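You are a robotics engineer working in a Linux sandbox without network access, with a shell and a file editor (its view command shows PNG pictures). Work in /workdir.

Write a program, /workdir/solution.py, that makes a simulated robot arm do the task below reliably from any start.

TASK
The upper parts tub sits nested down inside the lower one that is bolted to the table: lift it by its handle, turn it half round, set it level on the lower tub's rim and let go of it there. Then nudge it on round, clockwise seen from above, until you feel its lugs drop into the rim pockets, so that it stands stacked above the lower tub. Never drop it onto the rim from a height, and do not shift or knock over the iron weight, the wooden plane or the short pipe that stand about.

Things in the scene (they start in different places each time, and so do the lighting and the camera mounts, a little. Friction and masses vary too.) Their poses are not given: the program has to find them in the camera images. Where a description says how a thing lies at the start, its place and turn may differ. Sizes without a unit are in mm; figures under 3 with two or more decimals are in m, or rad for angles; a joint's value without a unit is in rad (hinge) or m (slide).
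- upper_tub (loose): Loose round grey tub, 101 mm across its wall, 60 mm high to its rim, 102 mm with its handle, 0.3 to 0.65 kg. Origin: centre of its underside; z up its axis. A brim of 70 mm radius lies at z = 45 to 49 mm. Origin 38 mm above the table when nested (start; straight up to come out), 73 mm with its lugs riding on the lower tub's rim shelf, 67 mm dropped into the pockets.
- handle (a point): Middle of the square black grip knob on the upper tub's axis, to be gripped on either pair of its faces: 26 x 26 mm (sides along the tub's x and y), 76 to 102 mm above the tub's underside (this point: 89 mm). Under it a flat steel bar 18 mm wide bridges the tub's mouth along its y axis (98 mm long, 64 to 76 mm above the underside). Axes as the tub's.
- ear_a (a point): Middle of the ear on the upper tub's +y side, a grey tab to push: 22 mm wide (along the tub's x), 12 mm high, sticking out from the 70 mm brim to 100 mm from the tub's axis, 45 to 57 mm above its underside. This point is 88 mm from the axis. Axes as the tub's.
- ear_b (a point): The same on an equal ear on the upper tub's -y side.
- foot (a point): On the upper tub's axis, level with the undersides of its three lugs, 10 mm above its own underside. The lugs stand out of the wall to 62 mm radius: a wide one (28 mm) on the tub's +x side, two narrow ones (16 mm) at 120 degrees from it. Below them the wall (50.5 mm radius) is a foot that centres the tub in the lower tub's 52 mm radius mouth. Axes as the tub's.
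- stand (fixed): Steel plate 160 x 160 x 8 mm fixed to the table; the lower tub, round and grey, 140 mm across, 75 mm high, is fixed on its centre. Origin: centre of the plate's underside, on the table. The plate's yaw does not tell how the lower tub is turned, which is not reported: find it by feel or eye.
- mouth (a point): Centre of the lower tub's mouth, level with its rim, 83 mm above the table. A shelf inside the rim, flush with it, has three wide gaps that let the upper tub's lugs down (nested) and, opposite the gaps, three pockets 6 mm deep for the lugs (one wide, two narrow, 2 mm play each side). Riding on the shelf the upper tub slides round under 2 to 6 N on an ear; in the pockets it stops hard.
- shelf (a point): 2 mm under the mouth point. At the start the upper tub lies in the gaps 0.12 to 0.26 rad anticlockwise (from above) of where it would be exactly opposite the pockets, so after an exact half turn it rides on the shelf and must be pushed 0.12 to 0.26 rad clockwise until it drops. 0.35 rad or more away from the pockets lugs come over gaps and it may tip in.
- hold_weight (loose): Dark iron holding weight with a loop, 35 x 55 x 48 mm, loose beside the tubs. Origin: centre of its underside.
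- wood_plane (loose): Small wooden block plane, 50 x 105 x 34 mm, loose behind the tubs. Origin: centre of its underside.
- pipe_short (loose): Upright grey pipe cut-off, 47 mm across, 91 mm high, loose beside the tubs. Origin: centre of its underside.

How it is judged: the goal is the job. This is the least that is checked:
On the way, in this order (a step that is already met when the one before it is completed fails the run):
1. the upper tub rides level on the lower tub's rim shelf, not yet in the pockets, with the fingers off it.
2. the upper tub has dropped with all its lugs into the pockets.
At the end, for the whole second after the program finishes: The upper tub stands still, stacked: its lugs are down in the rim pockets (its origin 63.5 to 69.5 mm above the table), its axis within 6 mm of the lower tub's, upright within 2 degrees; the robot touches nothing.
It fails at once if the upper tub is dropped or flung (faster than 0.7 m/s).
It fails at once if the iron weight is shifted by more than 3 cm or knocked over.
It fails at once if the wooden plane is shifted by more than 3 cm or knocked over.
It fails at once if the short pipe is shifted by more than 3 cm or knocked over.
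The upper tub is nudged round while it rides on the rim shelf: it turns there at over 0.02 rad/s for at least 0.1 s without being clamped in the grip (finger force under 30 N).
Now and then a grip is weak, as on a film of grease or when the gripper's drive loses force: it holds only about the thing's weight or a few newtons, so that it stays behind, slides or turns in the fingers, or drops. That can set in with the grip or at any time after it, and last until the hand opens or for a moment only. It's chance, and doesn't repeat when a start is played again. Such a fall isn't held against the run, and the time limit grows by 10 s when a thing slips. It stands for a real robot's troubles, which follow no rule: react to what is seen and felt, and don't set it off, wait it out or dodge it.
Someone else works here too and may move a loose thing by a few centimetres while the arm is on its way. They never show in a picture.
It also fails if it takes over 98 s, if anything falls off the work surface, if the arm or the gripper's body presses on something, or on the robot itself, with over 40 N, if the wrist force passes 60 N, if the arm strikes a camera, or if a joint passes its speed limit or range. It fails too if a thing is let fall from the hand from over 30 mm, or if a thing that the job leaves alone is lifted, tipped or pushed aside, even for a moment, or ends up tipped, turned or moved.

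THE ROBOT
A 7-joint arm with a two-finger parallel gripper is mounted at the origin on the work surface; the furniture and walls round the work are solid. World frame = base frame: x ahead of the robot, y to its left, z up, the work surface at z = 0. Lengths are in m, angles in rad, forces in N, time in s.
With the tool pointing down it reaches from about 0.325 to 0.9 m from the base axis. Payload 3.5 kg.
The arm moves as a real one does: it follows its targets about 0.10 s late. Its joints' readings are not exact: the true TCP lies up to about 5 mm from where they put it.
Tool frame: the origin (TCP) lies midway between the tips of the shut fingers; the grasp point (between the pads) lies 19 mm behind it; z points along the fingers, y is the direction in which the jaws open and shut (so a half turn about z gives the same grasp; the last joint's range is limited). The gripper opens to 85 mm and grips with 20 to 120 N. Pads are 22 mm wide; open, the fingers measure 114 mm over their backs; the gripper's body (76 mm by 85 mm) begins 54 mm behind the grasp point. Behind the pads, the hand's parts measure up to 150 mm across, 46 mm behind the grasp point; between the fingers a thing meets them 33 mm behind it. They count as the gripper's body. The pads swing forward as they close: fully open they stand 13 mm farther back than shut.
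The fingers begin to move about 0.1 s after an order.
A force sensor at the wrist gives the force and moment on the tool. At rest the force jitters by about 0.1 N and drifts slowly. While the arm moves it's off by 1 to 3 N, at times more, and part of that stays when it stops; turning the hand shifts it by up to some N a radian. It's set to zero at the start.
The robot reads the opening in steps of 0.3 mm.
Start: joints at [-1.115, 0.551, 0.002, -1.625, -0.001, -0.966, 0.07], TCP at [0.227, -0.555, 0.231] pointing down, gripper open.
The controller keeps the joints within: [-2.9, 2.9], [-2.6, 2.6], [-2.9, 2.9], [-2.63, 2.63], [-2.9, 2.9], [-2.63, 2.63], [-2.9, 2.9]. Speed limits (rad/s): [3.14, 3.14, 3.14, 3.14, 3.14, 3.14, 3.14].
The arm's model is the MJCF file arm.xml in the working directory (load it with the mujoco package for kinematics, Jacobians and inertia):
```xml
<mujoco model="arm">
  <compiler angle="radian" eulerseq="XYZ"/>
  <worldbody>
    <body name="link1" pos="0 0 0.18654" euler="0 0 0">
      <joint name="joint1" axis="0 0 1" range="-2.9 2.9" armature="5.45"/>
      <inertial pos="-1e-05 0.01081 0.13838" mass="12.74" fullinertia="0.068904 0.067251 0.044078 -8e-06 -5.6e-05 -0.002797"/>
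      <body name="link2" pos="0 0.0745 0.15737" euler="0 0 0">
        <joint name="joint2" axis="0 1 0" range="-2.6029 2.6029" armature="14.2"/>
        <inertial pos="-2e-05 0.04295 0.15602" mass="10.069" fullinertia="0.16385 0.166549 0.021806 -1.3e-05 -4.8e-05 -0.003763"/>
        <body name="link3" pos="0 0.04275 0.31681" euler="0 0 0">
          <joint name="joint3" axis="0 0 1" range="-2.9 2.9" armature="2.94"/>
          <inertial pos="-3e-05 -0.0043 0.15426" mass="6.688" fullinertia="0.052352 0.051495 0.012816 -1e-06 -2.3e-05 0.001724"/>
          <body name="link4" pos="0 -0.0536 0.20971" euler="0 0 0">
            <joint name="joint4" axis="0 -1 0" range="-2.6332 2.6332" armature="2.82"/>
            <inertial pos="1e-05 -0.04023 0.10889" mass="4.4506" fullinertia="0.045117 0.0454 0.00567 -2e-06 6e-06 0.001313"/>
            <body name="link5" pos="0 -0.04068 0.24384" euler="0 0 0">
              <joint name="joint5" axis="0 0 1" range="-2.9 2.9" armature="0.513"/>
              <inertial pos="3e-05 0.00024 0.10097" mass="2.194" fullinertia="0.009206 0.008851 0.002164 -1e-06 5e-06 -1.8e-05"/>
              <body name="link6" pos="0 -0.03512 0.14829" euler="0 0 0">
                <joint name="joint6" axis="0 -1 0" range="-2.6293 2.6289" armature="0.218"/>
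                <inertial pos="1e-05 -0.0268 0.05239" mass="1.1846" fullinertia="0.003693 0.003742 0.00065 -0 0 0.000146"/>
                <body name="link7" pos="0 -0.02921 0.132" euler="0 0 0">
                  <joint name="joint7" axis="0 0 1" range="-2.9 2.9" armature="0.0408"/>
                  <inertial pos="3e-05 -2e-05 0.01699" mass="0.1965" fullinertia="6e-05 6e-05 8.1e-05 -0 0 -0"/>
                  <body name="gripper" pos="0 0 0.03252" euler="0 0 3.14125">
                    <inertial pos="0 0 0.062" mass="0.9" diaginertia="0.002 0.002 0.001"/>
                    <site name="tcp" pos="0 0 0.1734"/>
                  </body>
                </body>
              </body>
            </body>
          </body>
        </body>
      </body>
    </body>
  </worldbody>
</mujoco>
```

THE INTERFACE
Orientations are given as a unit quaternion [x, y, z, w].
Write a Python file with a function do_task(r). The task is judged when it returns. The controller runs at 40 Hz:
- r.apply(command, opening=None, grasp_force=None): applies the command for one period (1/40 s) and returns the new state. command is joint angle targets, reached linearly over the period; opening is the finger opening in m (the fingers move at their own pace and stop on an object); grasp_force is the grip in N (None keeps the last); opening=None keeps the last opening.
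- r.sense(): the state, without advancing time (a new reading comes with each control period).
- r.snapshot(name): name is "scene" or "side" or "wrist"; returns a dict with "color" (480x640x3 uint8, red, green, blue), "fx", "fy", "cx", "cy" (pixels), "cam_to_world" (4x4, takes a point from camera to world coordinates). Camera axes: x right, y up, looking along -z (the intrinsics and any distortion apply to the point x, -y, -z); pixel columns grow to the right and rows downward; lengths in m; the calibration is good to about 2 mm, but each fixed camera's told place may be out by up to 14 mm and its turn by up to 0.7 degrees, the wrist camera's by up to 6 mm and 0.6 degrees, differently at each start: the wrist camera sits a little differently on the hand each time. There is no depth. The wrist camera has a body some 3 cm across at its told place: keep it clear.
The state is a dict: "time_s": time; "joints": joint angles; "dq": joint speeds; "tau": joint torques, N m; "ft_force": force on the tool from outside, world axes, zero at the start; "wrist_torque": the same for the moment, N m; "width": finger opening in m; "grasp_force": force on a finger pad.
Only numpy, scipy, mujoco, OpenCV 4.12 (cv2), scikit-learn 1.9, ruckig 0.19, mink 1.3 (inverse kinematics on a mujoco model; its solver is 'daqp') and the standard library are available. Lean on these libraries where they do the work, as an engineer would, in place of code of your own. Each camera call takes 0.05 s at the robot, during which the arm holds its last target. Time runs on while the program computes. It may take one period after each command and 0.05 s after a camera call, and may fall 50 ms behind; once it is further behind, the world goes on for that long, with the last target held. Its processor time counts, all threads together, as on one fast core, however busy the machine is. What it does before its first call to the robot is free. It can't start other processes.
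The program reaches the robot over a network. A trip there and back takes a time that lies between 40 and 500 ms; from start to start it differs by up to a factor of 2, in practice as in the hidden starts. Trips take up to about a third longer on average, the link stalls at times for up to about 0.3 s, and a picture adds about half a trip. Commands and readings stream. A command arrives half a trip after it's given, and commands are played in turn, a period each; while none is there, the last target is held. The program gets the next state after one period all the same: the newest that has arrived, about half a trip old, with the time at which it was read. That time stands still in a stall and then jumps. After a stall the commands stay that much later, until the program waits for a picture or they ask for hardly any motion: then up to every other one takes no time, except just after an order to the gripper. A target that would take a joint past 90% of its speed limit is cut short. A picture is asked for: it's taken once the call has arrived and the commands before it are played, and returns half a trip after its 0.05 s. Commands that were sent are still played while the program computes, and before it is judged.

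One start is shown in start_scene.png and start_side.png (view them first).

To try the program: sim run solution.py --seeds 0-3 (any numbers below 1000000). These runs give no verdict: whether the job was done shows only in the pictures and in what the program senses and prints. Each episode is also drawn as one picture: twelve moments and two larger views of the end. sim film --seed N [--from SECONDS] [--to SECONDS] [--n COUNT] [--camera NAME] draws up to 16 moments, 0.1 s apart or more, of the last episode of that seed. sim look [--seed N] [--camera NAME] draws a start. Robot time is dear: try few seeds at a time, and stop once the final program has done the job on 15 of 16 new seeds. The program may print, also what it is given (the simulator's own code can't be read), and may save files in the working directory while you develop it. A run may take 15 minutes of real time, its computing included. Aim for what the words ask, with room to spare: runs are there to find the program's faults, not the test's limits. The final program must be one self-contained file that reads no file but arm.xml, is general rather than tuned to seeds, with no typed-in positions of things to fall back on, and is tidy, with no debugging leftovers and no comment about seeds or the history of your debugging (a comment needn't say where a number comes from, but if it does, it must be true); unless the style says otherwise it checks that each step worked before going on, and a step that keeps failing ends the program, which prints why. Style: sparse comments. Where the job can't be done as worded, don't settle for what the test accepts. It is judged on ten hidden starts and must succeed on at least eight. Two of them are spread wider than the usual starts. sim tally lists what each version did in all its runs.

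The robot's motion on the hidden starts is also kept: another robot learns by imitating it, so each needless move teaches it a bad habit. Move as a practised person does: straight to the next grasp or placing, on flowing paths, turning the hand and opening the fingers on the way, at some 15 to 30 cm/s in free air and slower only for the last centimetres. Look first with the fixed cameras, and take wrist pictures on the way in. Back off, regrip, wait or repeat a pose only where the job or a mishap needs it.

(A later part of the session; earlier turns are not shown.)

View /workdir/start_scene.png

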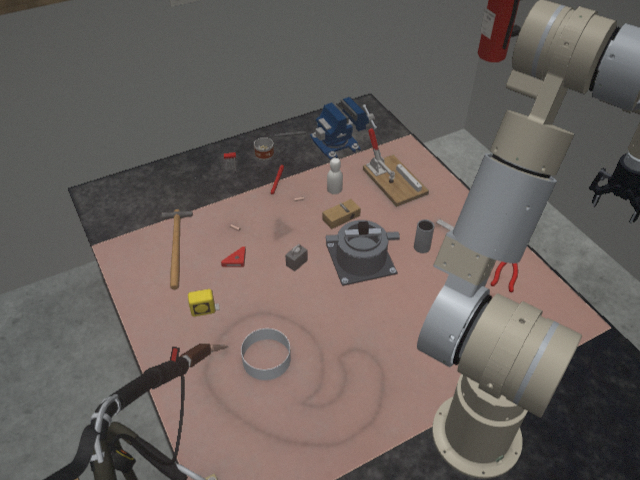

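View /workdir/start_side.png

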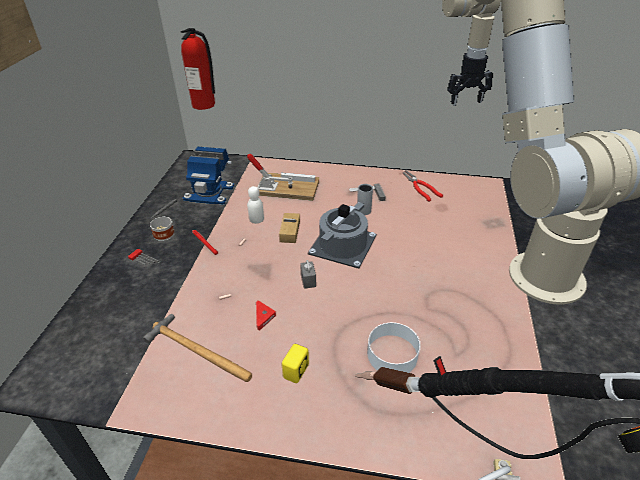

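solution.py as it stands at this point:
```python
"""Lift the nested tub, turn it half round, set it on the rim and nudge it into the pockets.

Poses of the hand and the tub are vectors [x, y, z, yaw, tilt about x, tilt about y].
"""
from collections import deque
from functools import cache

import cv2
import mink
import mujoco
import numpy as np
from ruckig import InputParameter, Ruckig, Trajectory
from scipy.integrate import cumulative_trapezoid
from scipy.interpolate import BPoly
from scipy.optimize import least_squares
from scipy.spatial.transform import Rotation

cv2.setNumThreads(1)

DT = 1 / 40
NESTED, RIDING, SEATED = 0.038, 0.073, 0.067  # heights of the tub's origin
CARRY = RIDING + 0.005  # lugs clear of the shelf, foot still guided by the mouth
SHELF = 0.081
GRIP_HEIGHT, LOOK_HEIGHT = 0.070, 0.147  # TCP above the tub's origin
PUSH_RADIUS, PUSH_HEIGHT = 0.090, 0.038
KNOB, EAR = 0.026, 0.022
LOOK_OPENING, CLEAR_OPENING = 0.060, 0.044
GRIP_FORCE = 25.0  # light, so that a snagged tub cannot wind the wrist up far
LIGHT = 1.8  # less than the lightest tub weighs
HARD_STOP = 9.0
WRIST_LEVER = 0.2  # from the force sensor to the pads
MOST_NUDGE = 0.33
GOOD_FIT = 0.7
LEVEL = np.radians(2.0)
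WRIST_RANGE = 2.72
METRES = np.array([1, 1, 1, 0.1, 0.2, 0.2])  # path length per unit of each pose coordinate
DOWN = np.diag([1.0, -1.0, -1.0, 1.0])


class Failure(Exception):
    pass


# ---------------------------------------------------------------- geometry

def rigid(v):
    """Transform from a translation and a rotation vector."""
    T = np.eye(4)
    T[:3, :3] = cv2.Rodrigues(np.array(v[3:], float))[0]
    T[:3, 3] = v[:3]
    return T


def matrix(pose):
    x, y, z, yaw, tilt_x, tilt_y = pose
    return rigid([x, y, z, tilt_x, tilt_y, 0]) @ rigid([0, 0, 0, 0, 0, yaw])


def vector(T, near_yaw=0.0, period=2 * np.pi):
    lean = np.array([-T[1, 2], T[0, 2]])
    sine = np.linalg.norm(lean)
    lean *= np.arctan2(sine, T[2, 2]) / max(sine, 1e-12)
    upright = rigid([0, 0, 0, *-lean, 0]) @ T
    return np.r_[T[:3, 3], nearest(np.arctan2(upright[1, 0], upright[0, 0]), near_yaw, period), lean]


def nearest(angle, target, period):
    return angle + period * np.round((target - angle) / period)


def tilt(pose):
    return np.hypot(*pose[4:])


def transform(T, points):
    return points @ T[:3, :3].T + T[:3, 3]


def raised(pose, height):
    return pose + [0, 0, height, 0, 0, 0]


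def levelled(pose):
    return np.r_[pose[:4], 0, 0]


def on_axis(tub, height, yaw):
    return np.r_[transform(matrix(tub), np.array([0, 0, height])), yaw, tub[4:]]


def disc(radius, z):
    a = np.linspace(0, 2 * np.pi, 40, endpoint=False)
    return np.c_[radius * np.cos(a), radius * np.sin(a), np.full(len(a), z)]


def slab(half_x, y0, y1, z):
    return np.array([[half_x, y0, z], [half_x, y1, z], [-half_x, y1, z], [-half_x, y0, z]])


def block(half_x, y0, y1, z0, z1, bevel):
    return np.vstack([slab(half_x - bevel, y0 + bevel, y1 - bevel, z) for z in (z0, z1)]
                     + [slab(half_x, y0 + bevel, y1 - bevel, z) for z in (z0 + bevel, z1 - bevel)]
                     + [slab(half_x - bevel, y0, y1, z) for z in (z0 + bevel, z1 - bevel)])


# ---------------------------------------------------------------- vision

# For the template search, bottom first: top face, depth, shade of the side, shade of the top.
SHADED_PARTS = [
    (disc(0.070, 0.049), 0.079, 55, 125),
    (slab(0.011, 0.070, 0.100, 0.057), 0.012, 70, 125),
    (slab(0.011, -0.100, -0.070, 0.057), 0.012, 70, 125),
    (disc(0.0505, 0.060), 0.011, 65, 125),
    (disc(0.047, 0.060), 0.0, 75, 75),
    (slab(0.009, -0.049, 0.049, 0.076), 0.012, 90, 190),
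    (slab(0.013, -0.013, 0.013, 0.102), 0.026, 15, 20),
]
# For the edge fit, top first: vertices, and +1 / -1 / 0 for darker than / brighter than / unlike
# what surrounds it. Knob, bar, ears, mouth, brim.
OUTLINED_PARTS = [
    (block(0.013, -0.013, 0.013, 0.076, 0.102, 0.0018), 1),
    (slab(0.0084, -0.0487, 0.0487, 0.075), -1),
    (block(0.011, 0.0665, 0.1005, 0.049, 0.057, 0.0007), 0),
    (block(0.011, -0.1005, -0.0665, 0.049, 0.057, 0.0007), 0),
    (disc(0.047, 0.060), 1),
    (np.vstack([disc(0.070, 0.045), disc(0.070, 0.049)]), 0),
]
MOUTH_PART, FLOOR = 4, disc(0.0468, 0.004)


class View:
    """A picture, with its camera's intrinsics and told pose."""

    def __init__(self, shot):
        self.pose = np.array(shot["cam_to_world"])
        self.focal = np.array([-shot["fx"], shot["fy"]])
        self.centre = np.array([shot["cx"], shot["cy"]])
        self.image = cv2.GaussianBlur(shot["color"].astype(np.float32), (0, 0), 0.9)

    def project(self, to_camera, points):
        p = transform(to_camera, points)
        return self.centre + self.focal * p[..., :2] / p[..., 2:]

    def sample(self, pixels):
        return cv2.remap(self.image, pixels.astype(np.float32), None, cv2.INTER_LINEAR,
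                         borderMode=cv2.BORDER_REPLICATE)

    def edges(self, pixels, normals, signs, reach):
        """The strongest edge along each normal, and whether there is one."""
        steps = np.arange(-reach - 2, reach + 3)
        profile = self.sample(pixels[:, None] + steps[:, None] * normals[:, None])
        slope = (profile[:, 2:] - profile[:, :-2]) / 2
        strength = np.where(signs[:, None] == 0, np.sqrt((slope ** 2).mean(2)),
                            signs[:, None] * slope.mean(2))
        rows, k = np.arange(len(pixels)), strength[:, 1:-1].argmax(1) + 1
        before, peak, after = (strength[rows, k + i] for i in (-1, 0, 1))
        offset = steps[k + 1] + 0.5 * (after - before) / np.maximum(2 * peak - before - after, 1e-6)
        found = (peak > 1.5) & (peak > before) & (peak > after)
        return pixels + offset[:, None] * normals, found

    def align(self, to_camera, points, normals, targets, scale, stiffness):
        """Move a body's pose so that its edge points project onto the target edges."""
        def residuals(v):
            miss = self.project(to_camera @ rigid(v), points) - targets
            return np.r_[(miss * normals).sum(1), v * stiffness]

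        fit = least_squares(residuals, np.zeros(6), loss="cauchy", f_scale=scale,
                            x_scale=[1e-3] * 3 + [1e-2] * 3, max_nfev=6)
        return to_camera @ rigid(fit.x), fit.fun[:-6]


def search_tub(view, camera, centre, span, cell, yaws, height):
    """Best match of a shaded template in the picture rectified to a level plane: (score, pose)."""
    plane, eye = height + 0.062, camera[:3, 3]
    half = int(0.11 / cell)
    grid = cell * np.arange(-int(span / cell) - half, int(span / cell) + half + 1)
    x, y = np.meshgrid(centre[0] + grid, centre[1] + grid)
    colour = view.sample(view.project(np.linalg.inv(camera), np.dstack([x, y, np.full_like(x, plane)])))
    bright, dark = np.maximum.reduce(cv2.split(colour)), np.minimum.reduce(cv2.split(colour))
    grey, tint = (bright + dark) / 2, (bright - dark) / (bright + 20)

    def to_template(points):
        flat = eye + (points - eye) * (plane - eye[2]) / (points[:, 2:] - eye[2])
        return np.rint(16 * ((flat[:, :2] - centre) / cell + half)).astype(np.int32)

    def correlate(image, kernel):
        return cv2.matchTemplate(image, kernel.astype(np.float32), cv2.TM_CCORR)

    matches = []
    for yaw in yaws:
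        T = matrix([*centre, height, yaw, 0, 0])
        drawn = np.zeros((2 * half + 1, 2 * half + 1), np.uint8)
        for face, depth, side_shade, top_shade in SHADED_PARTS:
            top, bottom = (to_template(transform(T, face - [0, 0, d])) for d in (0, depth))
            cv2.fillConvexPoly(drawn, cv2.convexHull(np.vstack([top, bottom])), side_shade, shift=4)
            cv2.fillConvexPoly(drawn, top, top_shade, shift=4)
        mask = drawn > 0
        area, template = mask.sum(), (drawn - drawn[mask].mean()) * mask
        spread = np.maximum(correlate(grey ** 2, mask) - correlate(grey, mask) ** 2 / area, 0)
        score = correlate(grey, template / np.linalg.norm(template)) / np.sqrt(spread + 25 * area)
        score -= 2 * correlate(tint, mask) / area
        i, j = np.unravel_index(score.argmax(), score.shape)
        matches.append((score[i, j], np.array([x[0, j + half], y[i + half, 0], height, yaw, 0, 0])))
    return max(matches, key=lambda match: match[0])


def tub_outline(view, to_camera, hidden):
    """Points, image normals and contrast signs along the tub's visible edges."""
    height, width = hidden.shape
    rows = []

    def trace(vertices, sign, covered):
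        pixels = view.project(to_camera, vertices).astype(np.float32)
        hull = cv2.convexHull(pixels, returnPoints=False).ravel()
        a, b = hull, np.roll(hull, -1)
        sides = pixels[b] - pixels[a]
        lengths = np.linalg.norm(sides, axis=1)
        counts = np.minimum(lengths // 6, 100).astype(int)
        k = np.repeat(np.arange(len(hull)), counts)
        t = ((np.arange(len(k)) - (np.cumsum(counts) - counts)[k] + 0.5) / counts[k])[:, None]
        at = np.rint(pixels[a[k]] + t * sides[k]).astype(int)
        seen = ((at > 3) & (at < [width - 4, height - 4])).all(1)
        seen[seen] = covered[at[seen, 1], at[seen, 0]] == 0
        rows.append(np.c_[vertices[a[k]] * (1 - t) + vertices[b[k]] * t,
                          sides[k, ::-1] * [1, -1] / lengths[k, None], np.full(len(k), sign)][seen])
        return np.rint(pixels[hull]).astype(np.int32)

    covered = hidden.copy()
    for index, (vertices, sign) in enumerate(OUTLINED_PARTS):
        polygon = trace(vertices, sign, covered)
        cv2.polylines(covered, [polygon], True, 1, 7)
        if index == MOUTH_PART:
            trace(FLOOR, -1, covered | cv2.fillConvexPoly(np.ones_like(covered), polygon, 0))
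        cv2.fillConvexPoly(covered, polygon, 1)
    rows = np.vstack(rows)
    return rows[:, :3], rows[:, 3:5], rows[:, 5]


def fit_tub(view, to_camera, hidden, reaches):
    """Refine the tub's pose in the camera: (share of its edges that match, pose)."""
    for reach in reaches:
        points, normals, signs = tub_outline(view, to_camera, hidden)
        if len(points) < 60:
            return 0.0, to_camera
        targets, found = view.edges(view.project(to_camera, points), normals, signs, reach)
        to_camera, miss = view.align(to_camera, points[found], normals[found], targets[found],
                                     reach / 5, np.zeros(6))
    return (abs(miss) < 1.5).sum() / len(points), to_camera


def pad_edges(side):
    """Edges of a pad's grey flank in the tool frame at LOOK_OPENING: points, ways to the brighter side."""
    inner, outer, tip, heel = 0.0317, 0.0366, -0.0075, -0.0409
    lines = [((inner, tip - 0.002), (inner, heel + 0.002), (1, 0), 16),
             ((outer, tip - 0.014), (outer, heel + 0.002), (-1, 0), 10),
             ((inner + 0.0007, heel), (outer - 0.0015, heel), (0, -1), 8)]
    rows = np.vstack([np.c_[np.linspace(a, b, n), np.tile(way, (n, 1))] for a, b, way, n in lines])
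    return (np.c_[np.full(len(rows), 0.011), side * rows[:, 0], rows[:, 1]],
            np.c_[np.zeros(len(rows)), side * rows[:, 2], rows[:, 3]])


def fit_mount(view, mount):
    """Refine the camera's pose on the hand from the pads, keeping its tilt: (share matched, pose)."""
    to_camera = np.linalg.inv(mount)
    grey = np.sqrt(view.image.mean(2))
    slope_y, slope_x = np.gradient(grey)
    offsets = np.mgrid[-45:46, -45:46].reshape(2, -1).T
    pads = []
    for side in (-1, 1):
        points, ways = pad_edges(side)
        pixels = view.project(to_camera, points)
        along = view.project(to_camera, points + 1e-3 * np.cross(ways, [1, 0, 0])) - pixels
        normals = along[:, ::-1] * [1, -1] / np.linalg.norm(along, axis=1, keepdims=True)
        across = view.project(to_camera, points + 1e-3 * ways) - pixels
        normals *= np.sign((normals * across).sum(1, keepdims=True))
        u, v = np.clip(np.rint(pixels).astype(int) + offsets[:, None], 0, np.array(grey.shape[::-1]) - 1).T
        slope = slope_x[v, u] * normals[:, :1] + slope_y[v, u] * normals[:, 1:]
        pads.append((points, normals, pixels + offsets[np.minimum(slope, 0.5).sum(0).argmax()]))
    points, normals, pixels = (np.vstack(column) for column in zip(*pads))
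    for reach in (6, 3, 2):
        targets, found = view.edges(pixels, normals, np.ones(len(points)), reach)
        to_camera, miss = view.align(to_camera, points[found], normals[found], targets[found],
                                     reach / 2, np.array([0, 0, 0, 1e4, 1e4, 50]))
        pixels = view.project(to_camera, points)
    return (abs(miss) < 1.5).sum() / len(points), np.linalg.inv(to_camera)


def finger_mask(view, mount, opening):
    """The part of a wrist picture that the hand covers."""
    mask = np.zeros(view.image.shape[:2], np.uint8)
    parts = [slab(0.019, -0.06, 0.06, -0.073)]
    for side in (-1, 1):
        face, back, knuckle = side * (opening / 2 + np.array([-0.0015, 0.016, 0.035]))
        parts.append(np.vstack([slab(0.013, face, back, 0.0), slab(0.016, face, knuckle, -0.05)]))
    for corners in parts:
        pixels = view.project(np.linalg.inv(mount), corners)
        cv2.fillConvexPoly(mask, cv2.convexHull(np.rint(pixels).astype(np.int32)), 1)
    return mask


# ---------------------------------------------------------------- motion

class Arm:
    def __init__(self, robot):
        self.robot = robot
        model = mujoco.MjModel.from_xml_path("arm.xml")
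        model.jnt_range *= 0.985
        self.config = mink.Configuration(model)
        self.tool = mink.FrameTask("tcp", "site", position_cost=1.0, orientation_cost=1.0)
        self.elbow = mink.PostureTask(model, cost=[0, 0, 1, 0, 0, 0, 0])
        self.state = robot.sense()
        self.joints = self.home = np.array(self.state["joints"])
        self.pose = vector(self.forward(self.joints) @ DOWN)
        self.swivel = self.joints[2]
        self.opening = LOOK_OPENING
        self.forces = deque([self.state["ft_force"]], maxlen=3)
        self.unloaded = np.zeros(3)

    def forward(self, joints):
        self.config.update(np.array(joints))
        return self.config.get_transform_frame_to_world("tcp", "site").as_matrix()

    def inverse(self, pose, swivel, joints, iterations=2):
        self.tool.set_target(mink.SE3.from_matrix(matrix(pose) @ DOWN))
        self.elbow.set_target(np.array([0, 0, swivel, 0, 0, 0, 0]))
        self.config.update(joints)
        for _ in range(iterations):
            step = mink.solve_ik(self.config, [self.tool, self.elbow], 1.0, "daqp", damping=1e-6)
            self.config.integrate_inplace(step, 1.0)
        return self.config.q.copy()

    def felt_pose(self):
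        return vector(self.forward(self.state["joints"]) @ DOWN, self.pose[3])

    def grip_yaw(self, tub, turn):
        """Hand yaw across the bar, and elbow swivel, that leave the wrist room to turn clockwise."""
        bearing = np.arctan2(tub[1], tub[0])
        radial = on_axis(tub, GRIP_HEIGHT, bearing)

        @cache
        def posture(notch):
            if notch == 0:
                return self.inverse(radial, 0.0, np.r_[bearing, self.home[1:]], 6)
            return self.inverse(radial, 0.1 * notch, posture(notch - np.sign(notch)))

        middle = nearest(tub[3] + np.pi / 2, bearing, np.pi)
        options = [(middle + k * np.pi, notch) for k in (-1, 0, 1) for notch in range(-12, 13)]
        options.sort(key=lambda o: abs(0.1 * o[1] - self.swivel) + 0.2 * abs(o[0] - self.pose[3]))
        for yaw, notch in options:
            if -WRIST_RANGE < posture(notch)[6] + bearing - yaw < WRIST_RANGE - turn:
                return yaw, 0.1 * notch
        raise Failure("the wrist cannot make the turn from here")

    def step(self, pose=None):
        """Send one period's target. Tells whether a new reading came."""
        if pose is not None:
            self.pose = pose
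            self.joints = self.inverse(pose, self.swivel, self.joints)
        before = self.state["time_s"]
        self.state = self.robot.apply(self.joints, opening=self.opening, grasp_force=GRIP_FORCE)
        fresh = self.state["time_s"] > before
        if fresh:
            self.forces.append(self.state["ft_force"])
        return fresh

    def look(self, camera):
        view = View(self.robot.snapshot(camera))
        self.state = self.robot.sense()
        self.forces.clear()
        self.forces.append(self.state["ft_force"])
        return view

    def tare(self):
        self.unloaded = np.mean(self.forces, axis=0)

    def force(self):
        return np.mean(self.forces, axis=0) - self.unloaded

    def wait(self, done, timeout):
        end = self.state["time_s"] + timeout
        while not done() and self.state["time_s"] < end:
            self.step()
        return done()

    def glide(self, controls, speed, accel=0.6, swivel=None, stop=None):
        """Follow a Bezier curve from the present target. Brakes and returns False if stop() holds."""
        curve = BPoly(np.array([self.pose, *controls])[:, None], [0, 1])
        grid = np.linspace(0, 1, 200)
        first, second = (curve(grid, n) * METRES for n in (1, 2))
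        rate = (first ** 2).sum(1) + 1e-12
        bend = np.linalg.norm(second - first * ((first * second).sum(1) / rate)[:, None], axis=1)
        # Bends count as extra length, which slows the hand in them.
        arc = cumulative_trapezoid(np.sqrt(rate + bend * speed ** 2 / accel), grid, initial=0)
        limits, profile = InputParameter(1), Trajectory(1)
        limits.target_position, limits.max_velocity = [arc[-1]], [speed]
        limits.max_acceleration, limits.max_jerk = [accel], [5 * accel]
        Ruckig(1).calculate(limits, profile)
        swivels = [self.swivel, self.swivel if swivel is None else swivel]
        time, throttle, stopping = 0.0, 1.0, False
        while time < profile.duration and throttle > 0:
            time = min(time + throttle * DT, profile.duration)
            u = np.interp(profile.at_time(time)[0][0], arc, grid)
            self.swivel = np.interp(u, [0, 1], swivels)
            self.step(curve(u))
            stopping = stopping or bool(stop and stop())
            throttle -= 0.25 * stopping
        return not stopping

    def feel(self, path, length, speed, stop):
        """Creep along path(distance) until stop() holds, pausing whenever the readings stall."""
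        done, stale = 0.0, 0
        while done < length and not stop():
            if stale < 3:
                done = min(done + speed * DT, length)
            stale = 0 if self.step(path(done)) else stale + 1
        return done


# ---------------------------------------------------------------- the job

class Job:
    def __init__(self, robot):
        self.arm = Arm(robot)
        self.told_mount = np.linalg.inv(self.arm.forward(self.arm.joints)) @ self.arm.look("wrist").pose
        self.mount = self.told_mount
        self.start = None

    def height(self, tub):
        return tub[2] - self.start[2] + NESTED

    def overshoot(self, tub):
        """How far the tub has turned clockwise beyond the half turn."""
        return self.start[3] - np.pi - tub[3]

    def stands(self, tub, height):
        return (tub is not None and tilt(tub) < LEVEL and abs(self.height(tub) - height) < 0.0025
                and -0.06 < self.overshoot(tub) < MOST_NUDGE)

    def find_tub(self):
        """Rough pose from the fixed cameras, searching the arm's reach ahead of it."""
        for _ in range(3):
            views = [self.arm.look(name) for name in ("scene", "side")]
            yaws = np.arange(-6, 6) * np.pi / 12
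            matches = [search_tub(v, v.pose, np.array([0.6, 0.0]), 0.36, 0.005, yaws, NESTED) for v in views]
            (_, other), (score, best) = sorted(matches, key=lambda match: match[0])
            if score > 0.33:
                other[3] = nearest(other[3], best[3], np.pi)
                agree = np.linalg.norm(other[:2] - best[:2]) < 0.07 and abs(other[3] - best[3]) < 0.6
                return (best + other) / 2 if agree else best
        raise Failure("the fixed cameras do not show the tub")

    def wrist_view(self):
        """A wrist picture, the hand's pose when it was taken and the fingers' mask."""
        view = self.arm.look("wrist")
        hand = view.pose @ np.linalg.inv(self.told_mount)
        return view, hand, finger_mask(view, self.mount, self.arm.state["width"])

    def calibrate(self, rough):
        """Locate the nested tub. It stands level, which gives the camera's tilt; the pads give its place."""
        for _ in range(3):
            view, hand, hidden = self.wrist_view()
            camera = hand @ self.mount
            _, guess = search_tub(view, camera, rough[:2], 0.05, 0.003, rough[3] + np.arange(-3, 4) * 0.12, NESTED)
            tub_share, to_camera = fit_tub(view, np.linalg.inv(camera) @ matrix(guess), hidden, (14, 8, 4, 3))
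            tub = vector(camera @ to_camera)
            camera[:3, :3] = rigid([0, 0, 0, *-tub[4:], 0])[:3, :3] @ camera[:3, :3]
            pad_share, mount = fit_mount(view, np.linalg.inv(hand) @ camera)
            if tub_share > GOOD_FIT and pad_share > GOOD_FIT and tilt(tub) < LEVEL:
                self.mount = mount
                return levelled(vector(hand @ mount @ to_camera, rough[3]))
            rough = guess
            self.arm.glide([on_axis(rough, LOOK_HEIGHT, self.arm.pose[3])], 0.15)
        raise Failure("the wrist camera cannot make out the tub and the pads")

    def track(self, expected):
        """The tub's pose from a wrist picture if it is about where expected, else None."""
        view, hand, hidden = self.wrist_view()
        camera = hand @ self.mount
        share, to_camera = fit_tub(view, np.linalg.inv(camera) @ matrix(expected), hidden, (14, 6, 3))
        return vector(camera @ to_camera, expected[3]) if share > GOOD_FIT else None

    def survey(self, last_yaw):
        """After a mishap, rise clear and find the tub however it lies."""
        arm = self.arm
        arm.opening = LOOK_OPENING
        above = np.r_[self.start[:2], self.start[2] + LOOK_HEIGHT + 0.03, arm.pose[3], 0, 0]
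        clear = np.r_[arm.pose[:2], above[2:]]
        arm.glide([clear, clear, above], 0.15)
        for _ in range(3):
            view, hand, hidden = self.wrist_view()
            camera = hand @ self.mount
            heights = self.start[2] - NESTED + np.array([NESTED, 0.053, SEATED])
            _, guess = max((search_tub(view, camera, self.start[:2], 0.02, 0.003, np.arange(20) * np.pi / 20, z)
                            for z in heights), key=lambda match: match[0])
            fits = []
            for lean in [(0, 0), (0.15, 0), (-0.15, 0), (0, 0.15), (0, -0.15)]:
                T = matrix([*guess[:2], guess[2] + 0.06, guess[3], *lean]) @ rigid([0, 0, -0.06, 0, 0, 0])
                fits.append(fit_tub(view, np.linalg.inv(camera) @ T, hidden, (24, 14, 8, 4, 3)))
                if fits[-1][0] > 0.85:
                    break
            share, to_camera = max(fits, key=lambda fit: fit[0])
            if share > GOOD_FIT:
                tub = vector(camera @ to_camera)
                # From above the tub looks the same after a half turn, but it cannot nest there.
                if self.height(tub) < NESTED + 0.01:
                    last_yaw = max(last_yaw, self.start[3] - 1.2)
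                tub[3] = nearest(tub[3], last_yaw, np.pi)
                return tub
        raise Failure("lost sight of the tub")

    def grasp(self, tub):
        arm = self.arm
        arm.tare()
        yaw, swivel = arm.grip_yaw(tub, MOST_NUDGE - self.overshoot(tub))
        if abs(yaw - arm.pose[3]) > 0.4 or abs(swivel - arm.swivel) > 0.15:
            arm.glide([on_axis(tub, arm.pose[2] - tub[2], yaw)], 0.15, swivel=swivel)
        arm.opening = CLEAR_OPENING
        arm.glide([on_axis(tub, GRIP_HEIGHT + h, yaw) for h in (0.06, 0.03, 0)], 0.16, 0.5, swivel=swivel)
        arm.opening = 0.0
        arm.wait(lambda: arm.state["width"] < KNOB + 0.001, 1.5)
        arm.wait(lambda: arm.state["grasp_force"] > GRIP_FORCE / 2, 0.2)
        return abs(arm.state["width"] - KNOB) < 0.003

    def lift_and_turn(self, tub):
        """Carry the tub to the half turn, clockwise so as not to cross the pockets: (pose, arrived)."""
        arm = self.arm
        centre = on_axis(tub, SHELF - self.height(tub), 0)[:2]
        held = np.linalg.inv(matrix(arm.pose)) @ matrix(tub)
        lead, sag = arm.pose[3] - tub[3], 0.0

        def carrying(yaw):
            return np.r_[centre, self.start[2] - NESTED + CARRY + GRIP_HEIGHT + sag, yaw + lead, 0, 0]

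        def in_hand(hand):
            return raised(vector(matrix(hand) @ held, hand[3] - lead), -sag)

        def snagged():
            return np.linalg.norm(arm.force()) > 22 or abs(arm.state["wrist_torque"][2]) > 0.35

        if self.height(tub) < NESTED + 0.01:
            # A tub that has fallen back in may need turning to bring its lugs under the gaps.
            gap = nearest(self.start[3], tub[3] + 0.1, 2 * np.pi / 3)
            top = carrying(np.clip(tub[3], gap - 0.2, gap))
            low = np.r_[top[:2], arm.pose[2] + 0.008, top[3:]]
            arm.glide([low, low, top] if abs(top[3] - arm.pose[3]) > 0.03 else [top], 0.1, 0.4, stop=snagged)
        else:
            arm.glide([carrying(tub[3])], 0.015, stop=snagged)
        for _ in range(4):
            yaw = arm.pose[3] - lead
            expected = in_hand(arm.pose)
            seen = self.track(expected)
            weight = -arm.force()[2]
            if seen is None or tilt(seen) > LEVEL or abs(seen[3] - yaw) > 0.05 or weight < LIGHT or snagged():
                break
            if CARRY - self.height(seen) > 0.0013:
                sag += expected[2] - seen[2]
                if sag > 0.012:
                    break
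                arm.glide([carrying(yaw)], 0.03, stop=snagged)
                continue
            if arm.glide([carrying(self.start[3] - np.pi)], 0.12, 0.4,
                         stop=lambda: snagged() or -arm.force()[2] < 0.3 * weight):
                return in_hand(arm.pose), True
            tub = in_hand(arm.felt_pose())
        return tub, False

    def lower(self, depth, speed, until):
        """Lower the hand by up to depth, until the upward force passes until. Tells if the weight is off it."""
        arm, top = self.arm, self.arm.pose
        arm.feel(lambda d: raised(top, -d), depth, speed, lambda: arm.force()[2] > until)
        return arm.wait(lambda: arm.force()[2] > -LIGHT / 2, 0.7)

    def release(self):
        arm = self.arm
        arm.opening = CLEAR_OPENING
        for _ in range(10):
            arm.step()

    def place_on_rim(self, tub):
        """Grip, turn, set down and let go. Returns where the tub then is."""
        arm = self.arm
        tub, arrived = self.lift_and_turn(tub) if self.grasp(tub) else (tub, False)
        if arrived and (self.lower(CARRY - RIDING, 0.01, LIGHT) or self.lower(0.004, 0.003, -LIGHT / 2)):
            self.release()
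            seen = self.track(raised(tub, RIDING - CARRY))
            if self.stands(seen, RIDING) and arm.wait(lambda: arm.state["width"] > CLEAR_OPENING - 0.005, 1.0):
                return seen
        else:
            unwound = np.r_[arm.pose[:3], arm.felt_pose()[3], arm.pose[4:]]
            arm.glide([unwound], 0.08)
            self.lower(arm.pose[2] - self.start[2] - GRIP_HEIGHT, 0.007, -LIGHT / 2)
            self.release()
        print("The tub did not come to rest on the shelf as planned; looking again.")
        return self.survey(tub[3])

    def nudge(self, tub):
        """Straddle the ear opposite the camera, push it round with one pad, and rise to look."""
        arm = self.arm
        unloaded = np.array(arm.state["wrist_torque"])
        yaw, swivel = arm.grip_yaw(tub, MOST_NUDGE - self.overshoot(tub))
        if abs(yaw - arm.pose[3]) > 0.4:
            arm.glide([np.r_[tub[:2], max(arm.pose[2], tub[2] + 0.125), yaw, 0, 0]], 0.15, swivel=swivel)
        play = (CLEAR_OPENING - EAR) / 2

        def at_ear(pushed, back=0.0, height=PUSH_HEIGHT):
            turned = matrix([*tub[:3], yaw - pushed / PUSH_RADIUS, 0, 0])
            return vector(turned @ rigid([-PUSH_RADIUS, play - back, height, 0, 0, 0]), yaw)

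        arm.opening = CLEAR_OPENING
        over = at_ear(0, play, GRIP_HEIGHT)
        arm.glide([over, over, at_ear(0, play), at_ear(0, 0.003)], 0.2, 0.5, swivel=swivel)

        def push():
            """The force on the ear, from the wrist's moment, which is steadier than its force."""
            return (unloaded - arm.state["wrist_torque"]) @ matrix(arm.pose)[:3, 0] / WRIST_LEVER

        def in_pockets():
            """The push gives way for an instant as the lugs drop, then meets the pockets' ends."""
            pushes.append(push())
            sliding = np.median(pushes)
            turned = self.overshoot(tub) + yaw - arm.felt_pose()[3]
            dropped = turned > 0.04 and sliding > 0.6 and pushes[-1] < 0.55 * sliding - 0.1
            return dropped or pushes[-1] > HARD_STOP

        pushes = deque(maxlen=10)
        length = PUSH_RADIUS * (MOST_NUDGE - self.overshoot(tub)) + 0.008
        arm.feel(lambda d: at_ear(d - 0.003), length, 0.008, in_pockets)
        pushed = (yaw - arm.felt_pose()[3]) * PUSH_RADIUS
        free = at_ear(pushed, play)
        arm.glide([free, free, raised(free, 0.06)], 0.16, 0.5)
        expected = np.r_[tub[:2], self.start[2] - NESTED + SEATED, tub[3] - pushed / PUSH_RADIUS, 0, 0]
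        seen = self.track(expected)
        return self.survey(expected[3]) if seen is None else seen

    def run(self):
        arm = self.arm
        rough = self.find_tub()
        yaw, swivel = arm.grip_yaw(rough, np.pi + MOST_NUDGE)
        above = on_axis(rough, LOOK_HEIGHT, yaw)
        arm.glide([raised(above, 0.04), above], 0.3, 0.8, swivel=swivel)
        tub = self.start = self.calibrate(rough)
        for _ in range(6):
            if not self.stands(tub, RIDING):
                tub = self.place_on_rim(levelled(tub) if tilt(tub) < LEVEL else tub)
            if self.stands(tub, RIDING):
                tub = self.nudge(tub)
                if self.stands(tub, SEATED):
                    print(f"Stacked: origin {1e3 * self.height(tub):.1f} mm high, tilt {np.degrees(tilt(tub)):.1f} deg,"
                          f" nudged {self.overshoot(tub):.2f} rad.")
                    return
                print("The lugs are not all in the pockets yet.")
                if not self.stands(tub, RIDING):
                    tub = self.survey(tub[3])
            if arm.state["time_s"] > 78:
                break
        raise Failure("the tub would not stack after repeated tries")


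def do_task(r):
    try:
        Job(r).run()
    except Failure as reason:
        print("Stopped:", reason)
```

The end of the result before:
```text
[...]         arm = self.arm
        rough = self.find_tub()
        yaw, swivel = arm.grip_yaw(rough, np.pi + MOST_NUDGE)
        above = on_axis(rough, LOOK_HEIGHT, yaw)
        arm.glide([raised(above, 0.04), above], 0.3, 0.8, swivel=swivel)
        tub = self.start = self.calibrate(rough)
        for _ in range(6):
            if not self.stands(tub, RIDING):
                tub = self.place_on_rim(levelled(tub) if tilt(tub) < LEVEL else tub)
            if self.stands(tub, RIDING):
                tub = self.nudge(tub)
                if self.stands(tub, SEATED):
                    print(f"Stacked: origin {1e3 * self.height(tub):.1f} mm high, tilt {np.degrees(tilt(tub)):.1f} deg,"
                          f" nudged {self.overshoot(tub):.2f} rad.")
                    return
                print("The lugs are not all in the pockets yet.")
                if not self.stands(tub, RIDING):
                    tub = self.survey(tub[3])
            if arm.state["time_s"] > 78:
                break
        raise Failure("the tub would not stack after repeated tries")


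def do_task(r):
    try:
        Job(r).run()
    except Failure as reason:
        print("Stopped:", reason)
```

```bash
cd /workdir; python - <<'E'
s=open('with_prints.py').read()
def rep(a,b):
    global s
    assert a in s,a
    s=s.replace(a,b)
rep("from scipy.spatial.transform import Rotation\n","")
rep("stale + 1\n        return done\n","stale + 1\n")
rep("        return self.survey(expected[3]) if seen is None else seen\n","        return seen if self.stands(seen, SEATED) or self.stands(seen, RIDING) else self.survey(expected[3])\n")
rep('''                if not self.stands(tub, RIDING):
                    tub = self.survey(tub[3])
''','')
rep('''"""Lower the hand by up to depth, until the upward force passes until. Tells if the weight is off it."""''','''"""Lower by up to depth, stopping at an upward force of limit. Tells if the weight is off the hand."""''')
rep("def lower(self, depth, speed, until)","def lower(self, depth, speed, limit)")
rep("arm.force()[2] > until","arm.force()[2] > limit")
open('with_prints.py','w').write(s)
open('solution.py','w').write(''.join(l for l in s.splitlines(True) if '# DEV' not in l))
E
sim run solution.py --seeds 100-107
```

```text
seed 100: ran (18.43 s, 0.2 s of it while the program computed)
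  peaks (forces smoothed over 0.04 s; joint_speed as a share of its limit): {'wrist_N': 6.5, 'joint_speed': 0.38}
  printed:
    Stacked: origin 67.7 mm high, tilt 0.7 deg, nudged 0.17 rad.
seed 101: ran (20.51 s, 0.16 s of it while the program computed)
  peaks (forces smoothed over 0.04 s; joint_speed as a share of its limit): {'wrist_N': 9.8, 'joint_speed': 0.39}
  printed:
    Stacked: origin 67.5 mm high, tilt 0.8 deg, nudged 0.22 rad.
seed 102: ran (19.87 s, 0.18 s of it while the program computed)
  peaks (forces smoothed over 0.04 s; joint_speed as a share of its limit): {'wrist_N': 8.74, 'joint_speed': 0.38}
  printed:
    Stacked: origin 67.6 mm high, tilt 0.7 deg, nudged 0.18 rad.
seed 103: ran (20.46 s, 0.26 s of it while the program computed)
  peaks (forces smoothed over 0.04 s; joint_speed as a share of its limit): {'wrist_N': 6.73, 'joint_speed': 0.39}
  printed:
    Stacked: origin 68.1 mm high, tilt 1.0 deg, nudged 0.23 rad.
seed 104: ran (19.68 s, 0.23 s of it while the program computed)
  peaks (forces smoothed over 0.04 s; joint_speed as a share of its limit): {'wrist_N': 6.28, 'joint_speed': 0.4}
  printed:
    Stacked: origin 67.5 mm high, tilt 0.7 deg, nudged 0.20 rad.
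seed 105: ran (20.86 s, 0.17 s of it while the program computed)
  peaks (forces smoothed over 0.04 s; joint_speed as a share of its limit): {'wrist_N': 7.0, 'joint_speed': 0.38}
  printed:
    Stacked: origin 67.7 mm high, tilt 0.8 deg, nudged 0.23 rad.
seed 106: ran (19.15 s, 0.18 s of it while the program computed)
  peaks (forces smoothed over 0.04 s; joint_speed as a share of its limit): {'wrist_N': 7.65, 'joint_speed': 0.41}
  printed:
    Stacked: origin 67.2 mm high, tilt 1.1 deg, nudged 0.14 rad.
seed 107: ran (19.96 s, 0.15 s of it while the program computed)
  peaks (forces smoothed over 0.04 s; joint_speed as a share of its limit): {'wrist_N': 7.18, 'joint_speed': 0.39}
  printed:
    Stacked: origin 67.9 mm high, tilt 0.8 deg, nudged 0.15 rad.
seed 100 drawn, picture: /workdir/pics/film_39_100.png
seed 101 drawn, picture: /workdir/pics/film_39_101.png
seed 102 drawn, picture: /workdir/pics/film_39_102.png
seed 103 drawn, picture: /workdir/pics/film_39_103.png
seed 104 drawn, picture: /workdir/pics/film_39_104.png
seed 105 drawn, picture: /workdir/pics/film_39_105.png
seed 106 drawn, picture: /workdir/pics/film_39_106.png
seed 107 drawn, picture: /workdir/pics/film_39_107.png
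8 run
```

```bash
cd /workdir; sim run solution.py --seeds 108-115 | grep -v drawn; sim film --seed 103 --from 11.5 --to 19.5 --n 12 --camera side
```

View /workdir/pics/film_39_103.png

```text
seed 108: ran (20.62 s, 0.24 s of it while the program computed)
  peaks (forces smoothed over 0.04 s; joint_speed as a share of its limit): {'wrist_N': 6.44, 'joint_speed': 0.39}
  printed:
    Stacked: origin 67.7 mm high, tilt 0.8 deg, nudged 0.20 rad.
seed 109: ran (20.92 s, 0.27 s of it while the program computed)
  peaks (forces smoothed over 0.04 s; joint_speed as a share of its limit): {'wrist_N': 8.39, 'joint_speed': 0.4}
  printed:
    Stacked: origin 67.6 mm high, tilt 0.9 deg, nudged 0.20 rad.
seed 110: ran (19.63 s, 0.12 s of it while the program computed)
  peaks (forces smoothed over 0.04 s; joint_speed as a share of its limit): {'wrist_N': 7.16, 'joint_speed': 0.38}
  printed:
    Stacked: origin 67.4 mm high, tilt 0.7 deg, nudged 0.16 rad.
seed 111: ran (19.14 s, 0.16 s of it while the program computed)
  peaks (forces smoothed over 0.04 s; joint_speed as a share of its limit): {'wrist_N': 8.95, 'joint_speed': 0.41}
  printed:
    Stacked: origin 67.8 mm high, tilt 1.2 deg, nudged 0.21 rad.
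seed 112: ran (21.37 s, 0.2 s of it while the program computed)
  peaks (forces smoothed over 0.04 s; joint_speed as a share of its limit): {'wrist_N': 6.34, 'joint_speed': 0.38}
  printed:
    Stacked: origin 67.5 mm high, tilt 0.8 deg, nudged 0.25 rad.
seed 113: ran (20.18 s, 0.28 s of it while the program computed)
  peaks (forces smoothed over 0.04 s; joint_speed as a share of its limit): {'wrist_N': 8.45, 'joint_speed': 0.39}
  printed:
    Stacked: origin 67.9 mm high, tilt 0.9 deg, nudged 0.22 rad.
seed 114: ran (20.14 s, 0.23 s of it while the program computed)
  peaks (forces smoothed over 0.04 s; joint_speed as a share of its limit): {'wrist_N': 7.96, 'joint_speed': 0.39}
  printed:
    Stacked: origin 67.7 mm high, tilt 0.8 deg, nudged 0.13 rad.
seed 115: ran (19.66 s, 0.17 s of it while the program computed)
  peaks (forces smoothed over 0.04 s; joint_speed as a share of its limit): {'wrist_N': 5.94, 'joint_speed': 0.38}
  printed:
    Stacked: origin 67.8 mm high, tilt 0.8 deg, nudged 0.15 rad.
8 run
picture: /workdir/pics/part_2_103.png
```

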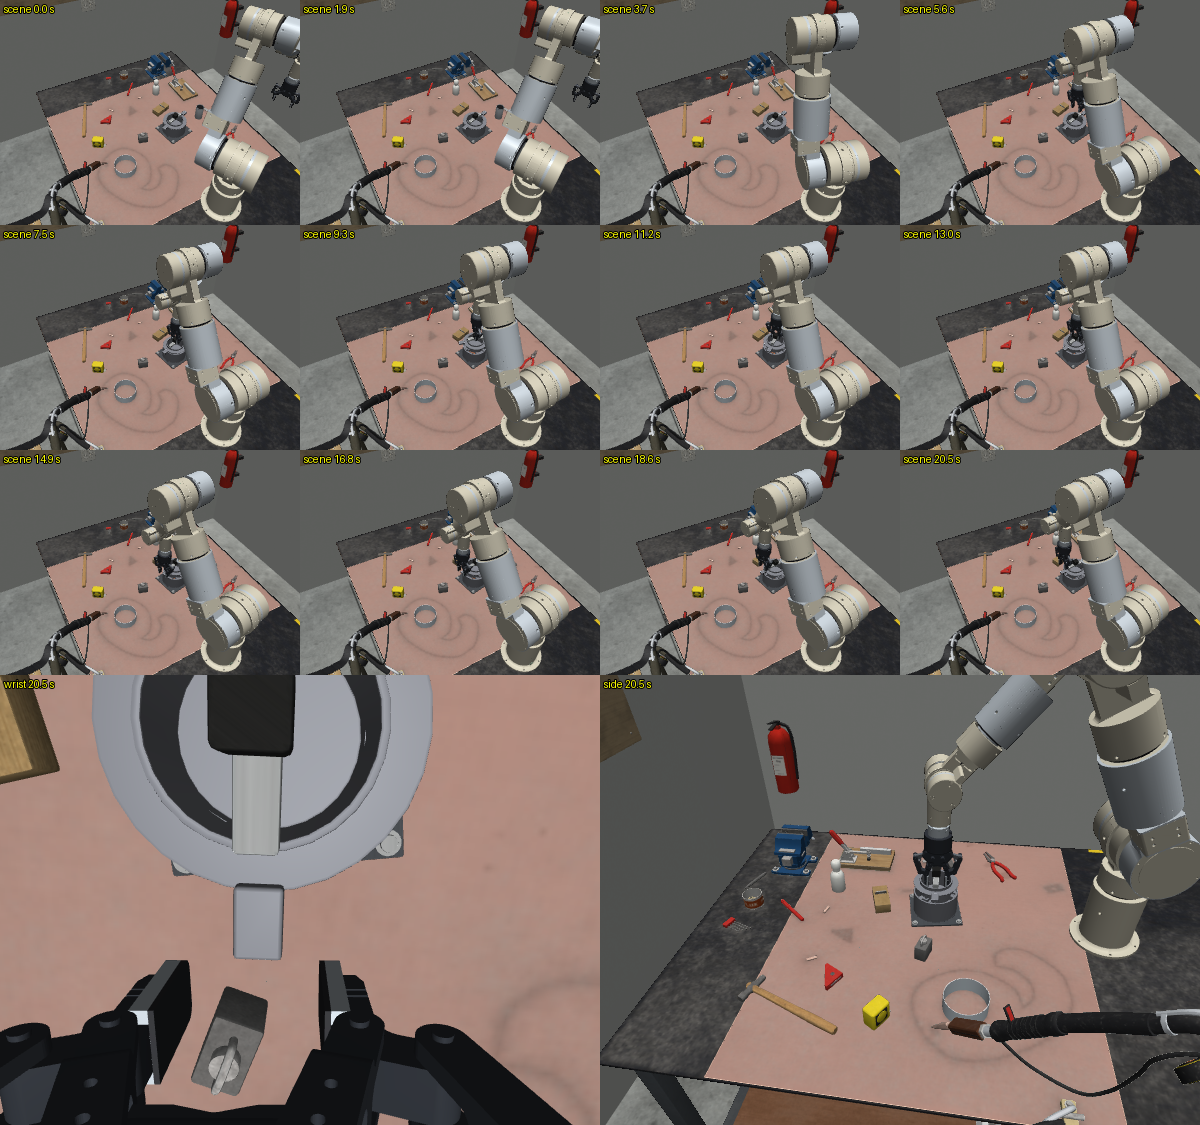

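```bash
cd /workdir; python - <<'E'
import cv2,glob,numpy as np
ims=[cv2.resize(cv2.imread(sorted(glob.glob('pics/film_*_%d.png'%s))[-1])[840:1000,840:1040],None,fx=2.3,fy=2.3,interpolation=cv2.INTER_CUBIC) for s in range(100,116)]
cv2.imwrite('/tmp/c.png',np.vstack([np.hstack(ims[i:i+4]) for i in range(0,16,4)]))
E
sim tally; mkdir -p /tmp/dev; mv probe*.py dev.py mkdev.py hook.txt with_prints.py data /tmp/dev; rm -rf __pycache__; ls; grep -n -i "dev\b\|seed" solution.py
```

View /tmp/c.png

```text
version 1, probe0.py: 8 runs, on seeds 0-7; peak wrist force 0 N, highest fall 0 mm, largest shift of a thing to be left alone 0 mm
version 2, probe1.py: 3 runs, on seeds 0-2; peak wrist force 3 N, highest fall 0 mm, largest shift of a thing to be left alone 0 mm
version 3, dev.py: 2 runs, on seeds 0-1; peak wrist force 18 N, highest fall 1 mm, largest shift of a thing to be left alone 0 mm
version 4, dev.py: 4 runs, on seeds 1-4; peak wrist force 20 N, highest fall 1 mm, largest shift of a thing to be left alone 0 mm
version 5, dev.py: 6 runs, on seeds 5-10; peak wrist force 27 N, highest fall 20 mm, largest shift of a thing to be left alone 0 mm
version 6, dev.py: 4 runs, on seeds 11-14; peak wrist force 10 N, highest fall 27 mm, largest shift of a thing to be left alone 0 mm
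version 7, dev.py: 4 runs, on seeds 11,15-17; peak wrist force 25 N, highest fall 20 mm, largest shift of a thing to be left alone 0 mm
version 8, solution.py as it stands: 16 runs, on seeds 100-115; peak wrist force 10 N, highest fall 2 mm, largest shift of a thing to be left alone 0 mm
arm.xml
pics
solution.py
start_scene.png
start_side.png
```

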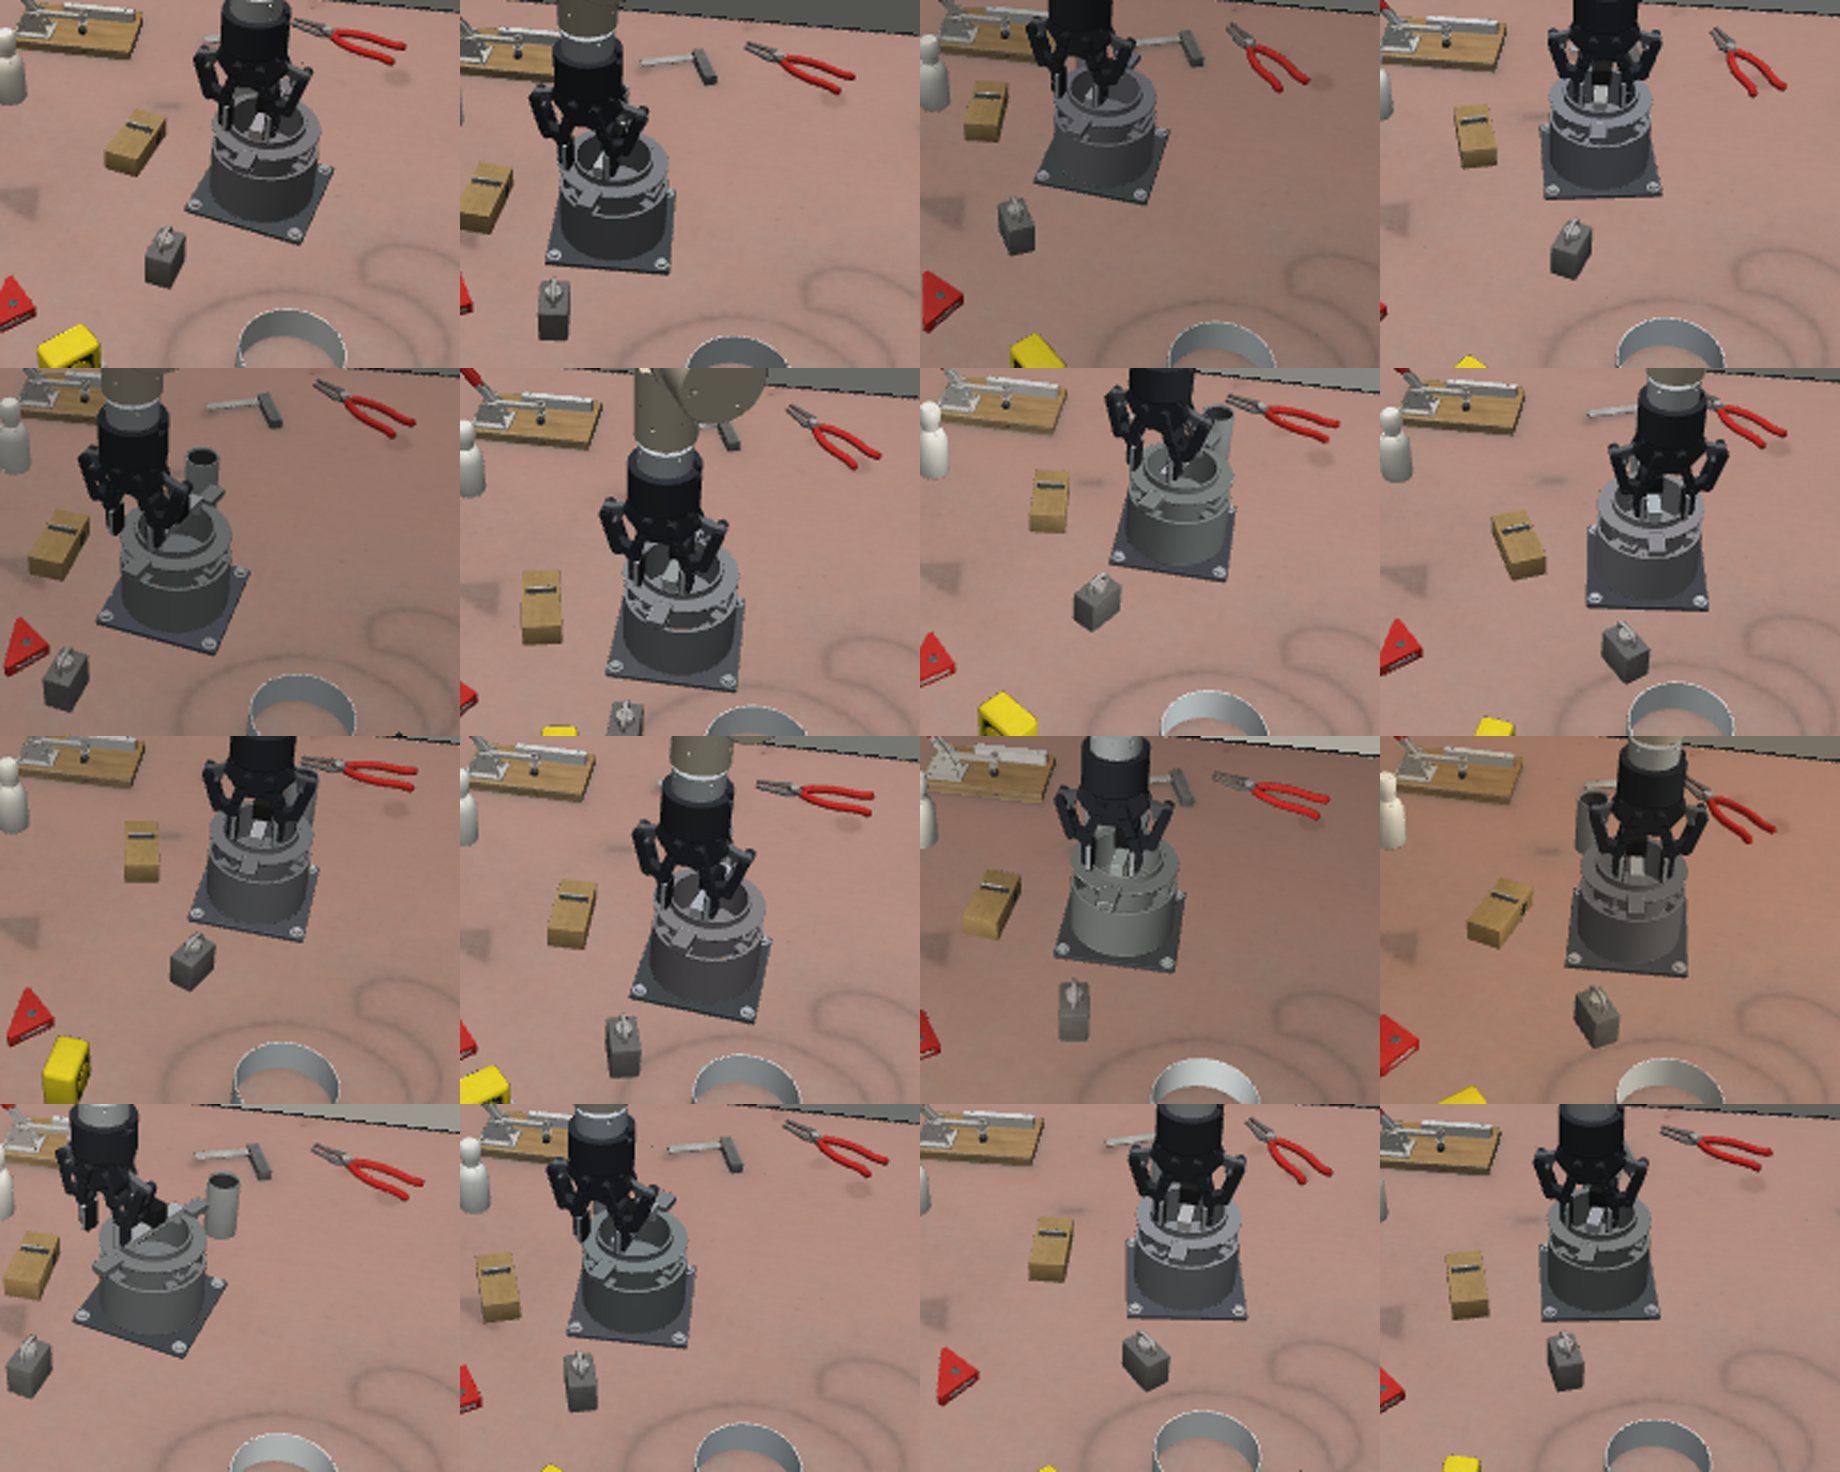

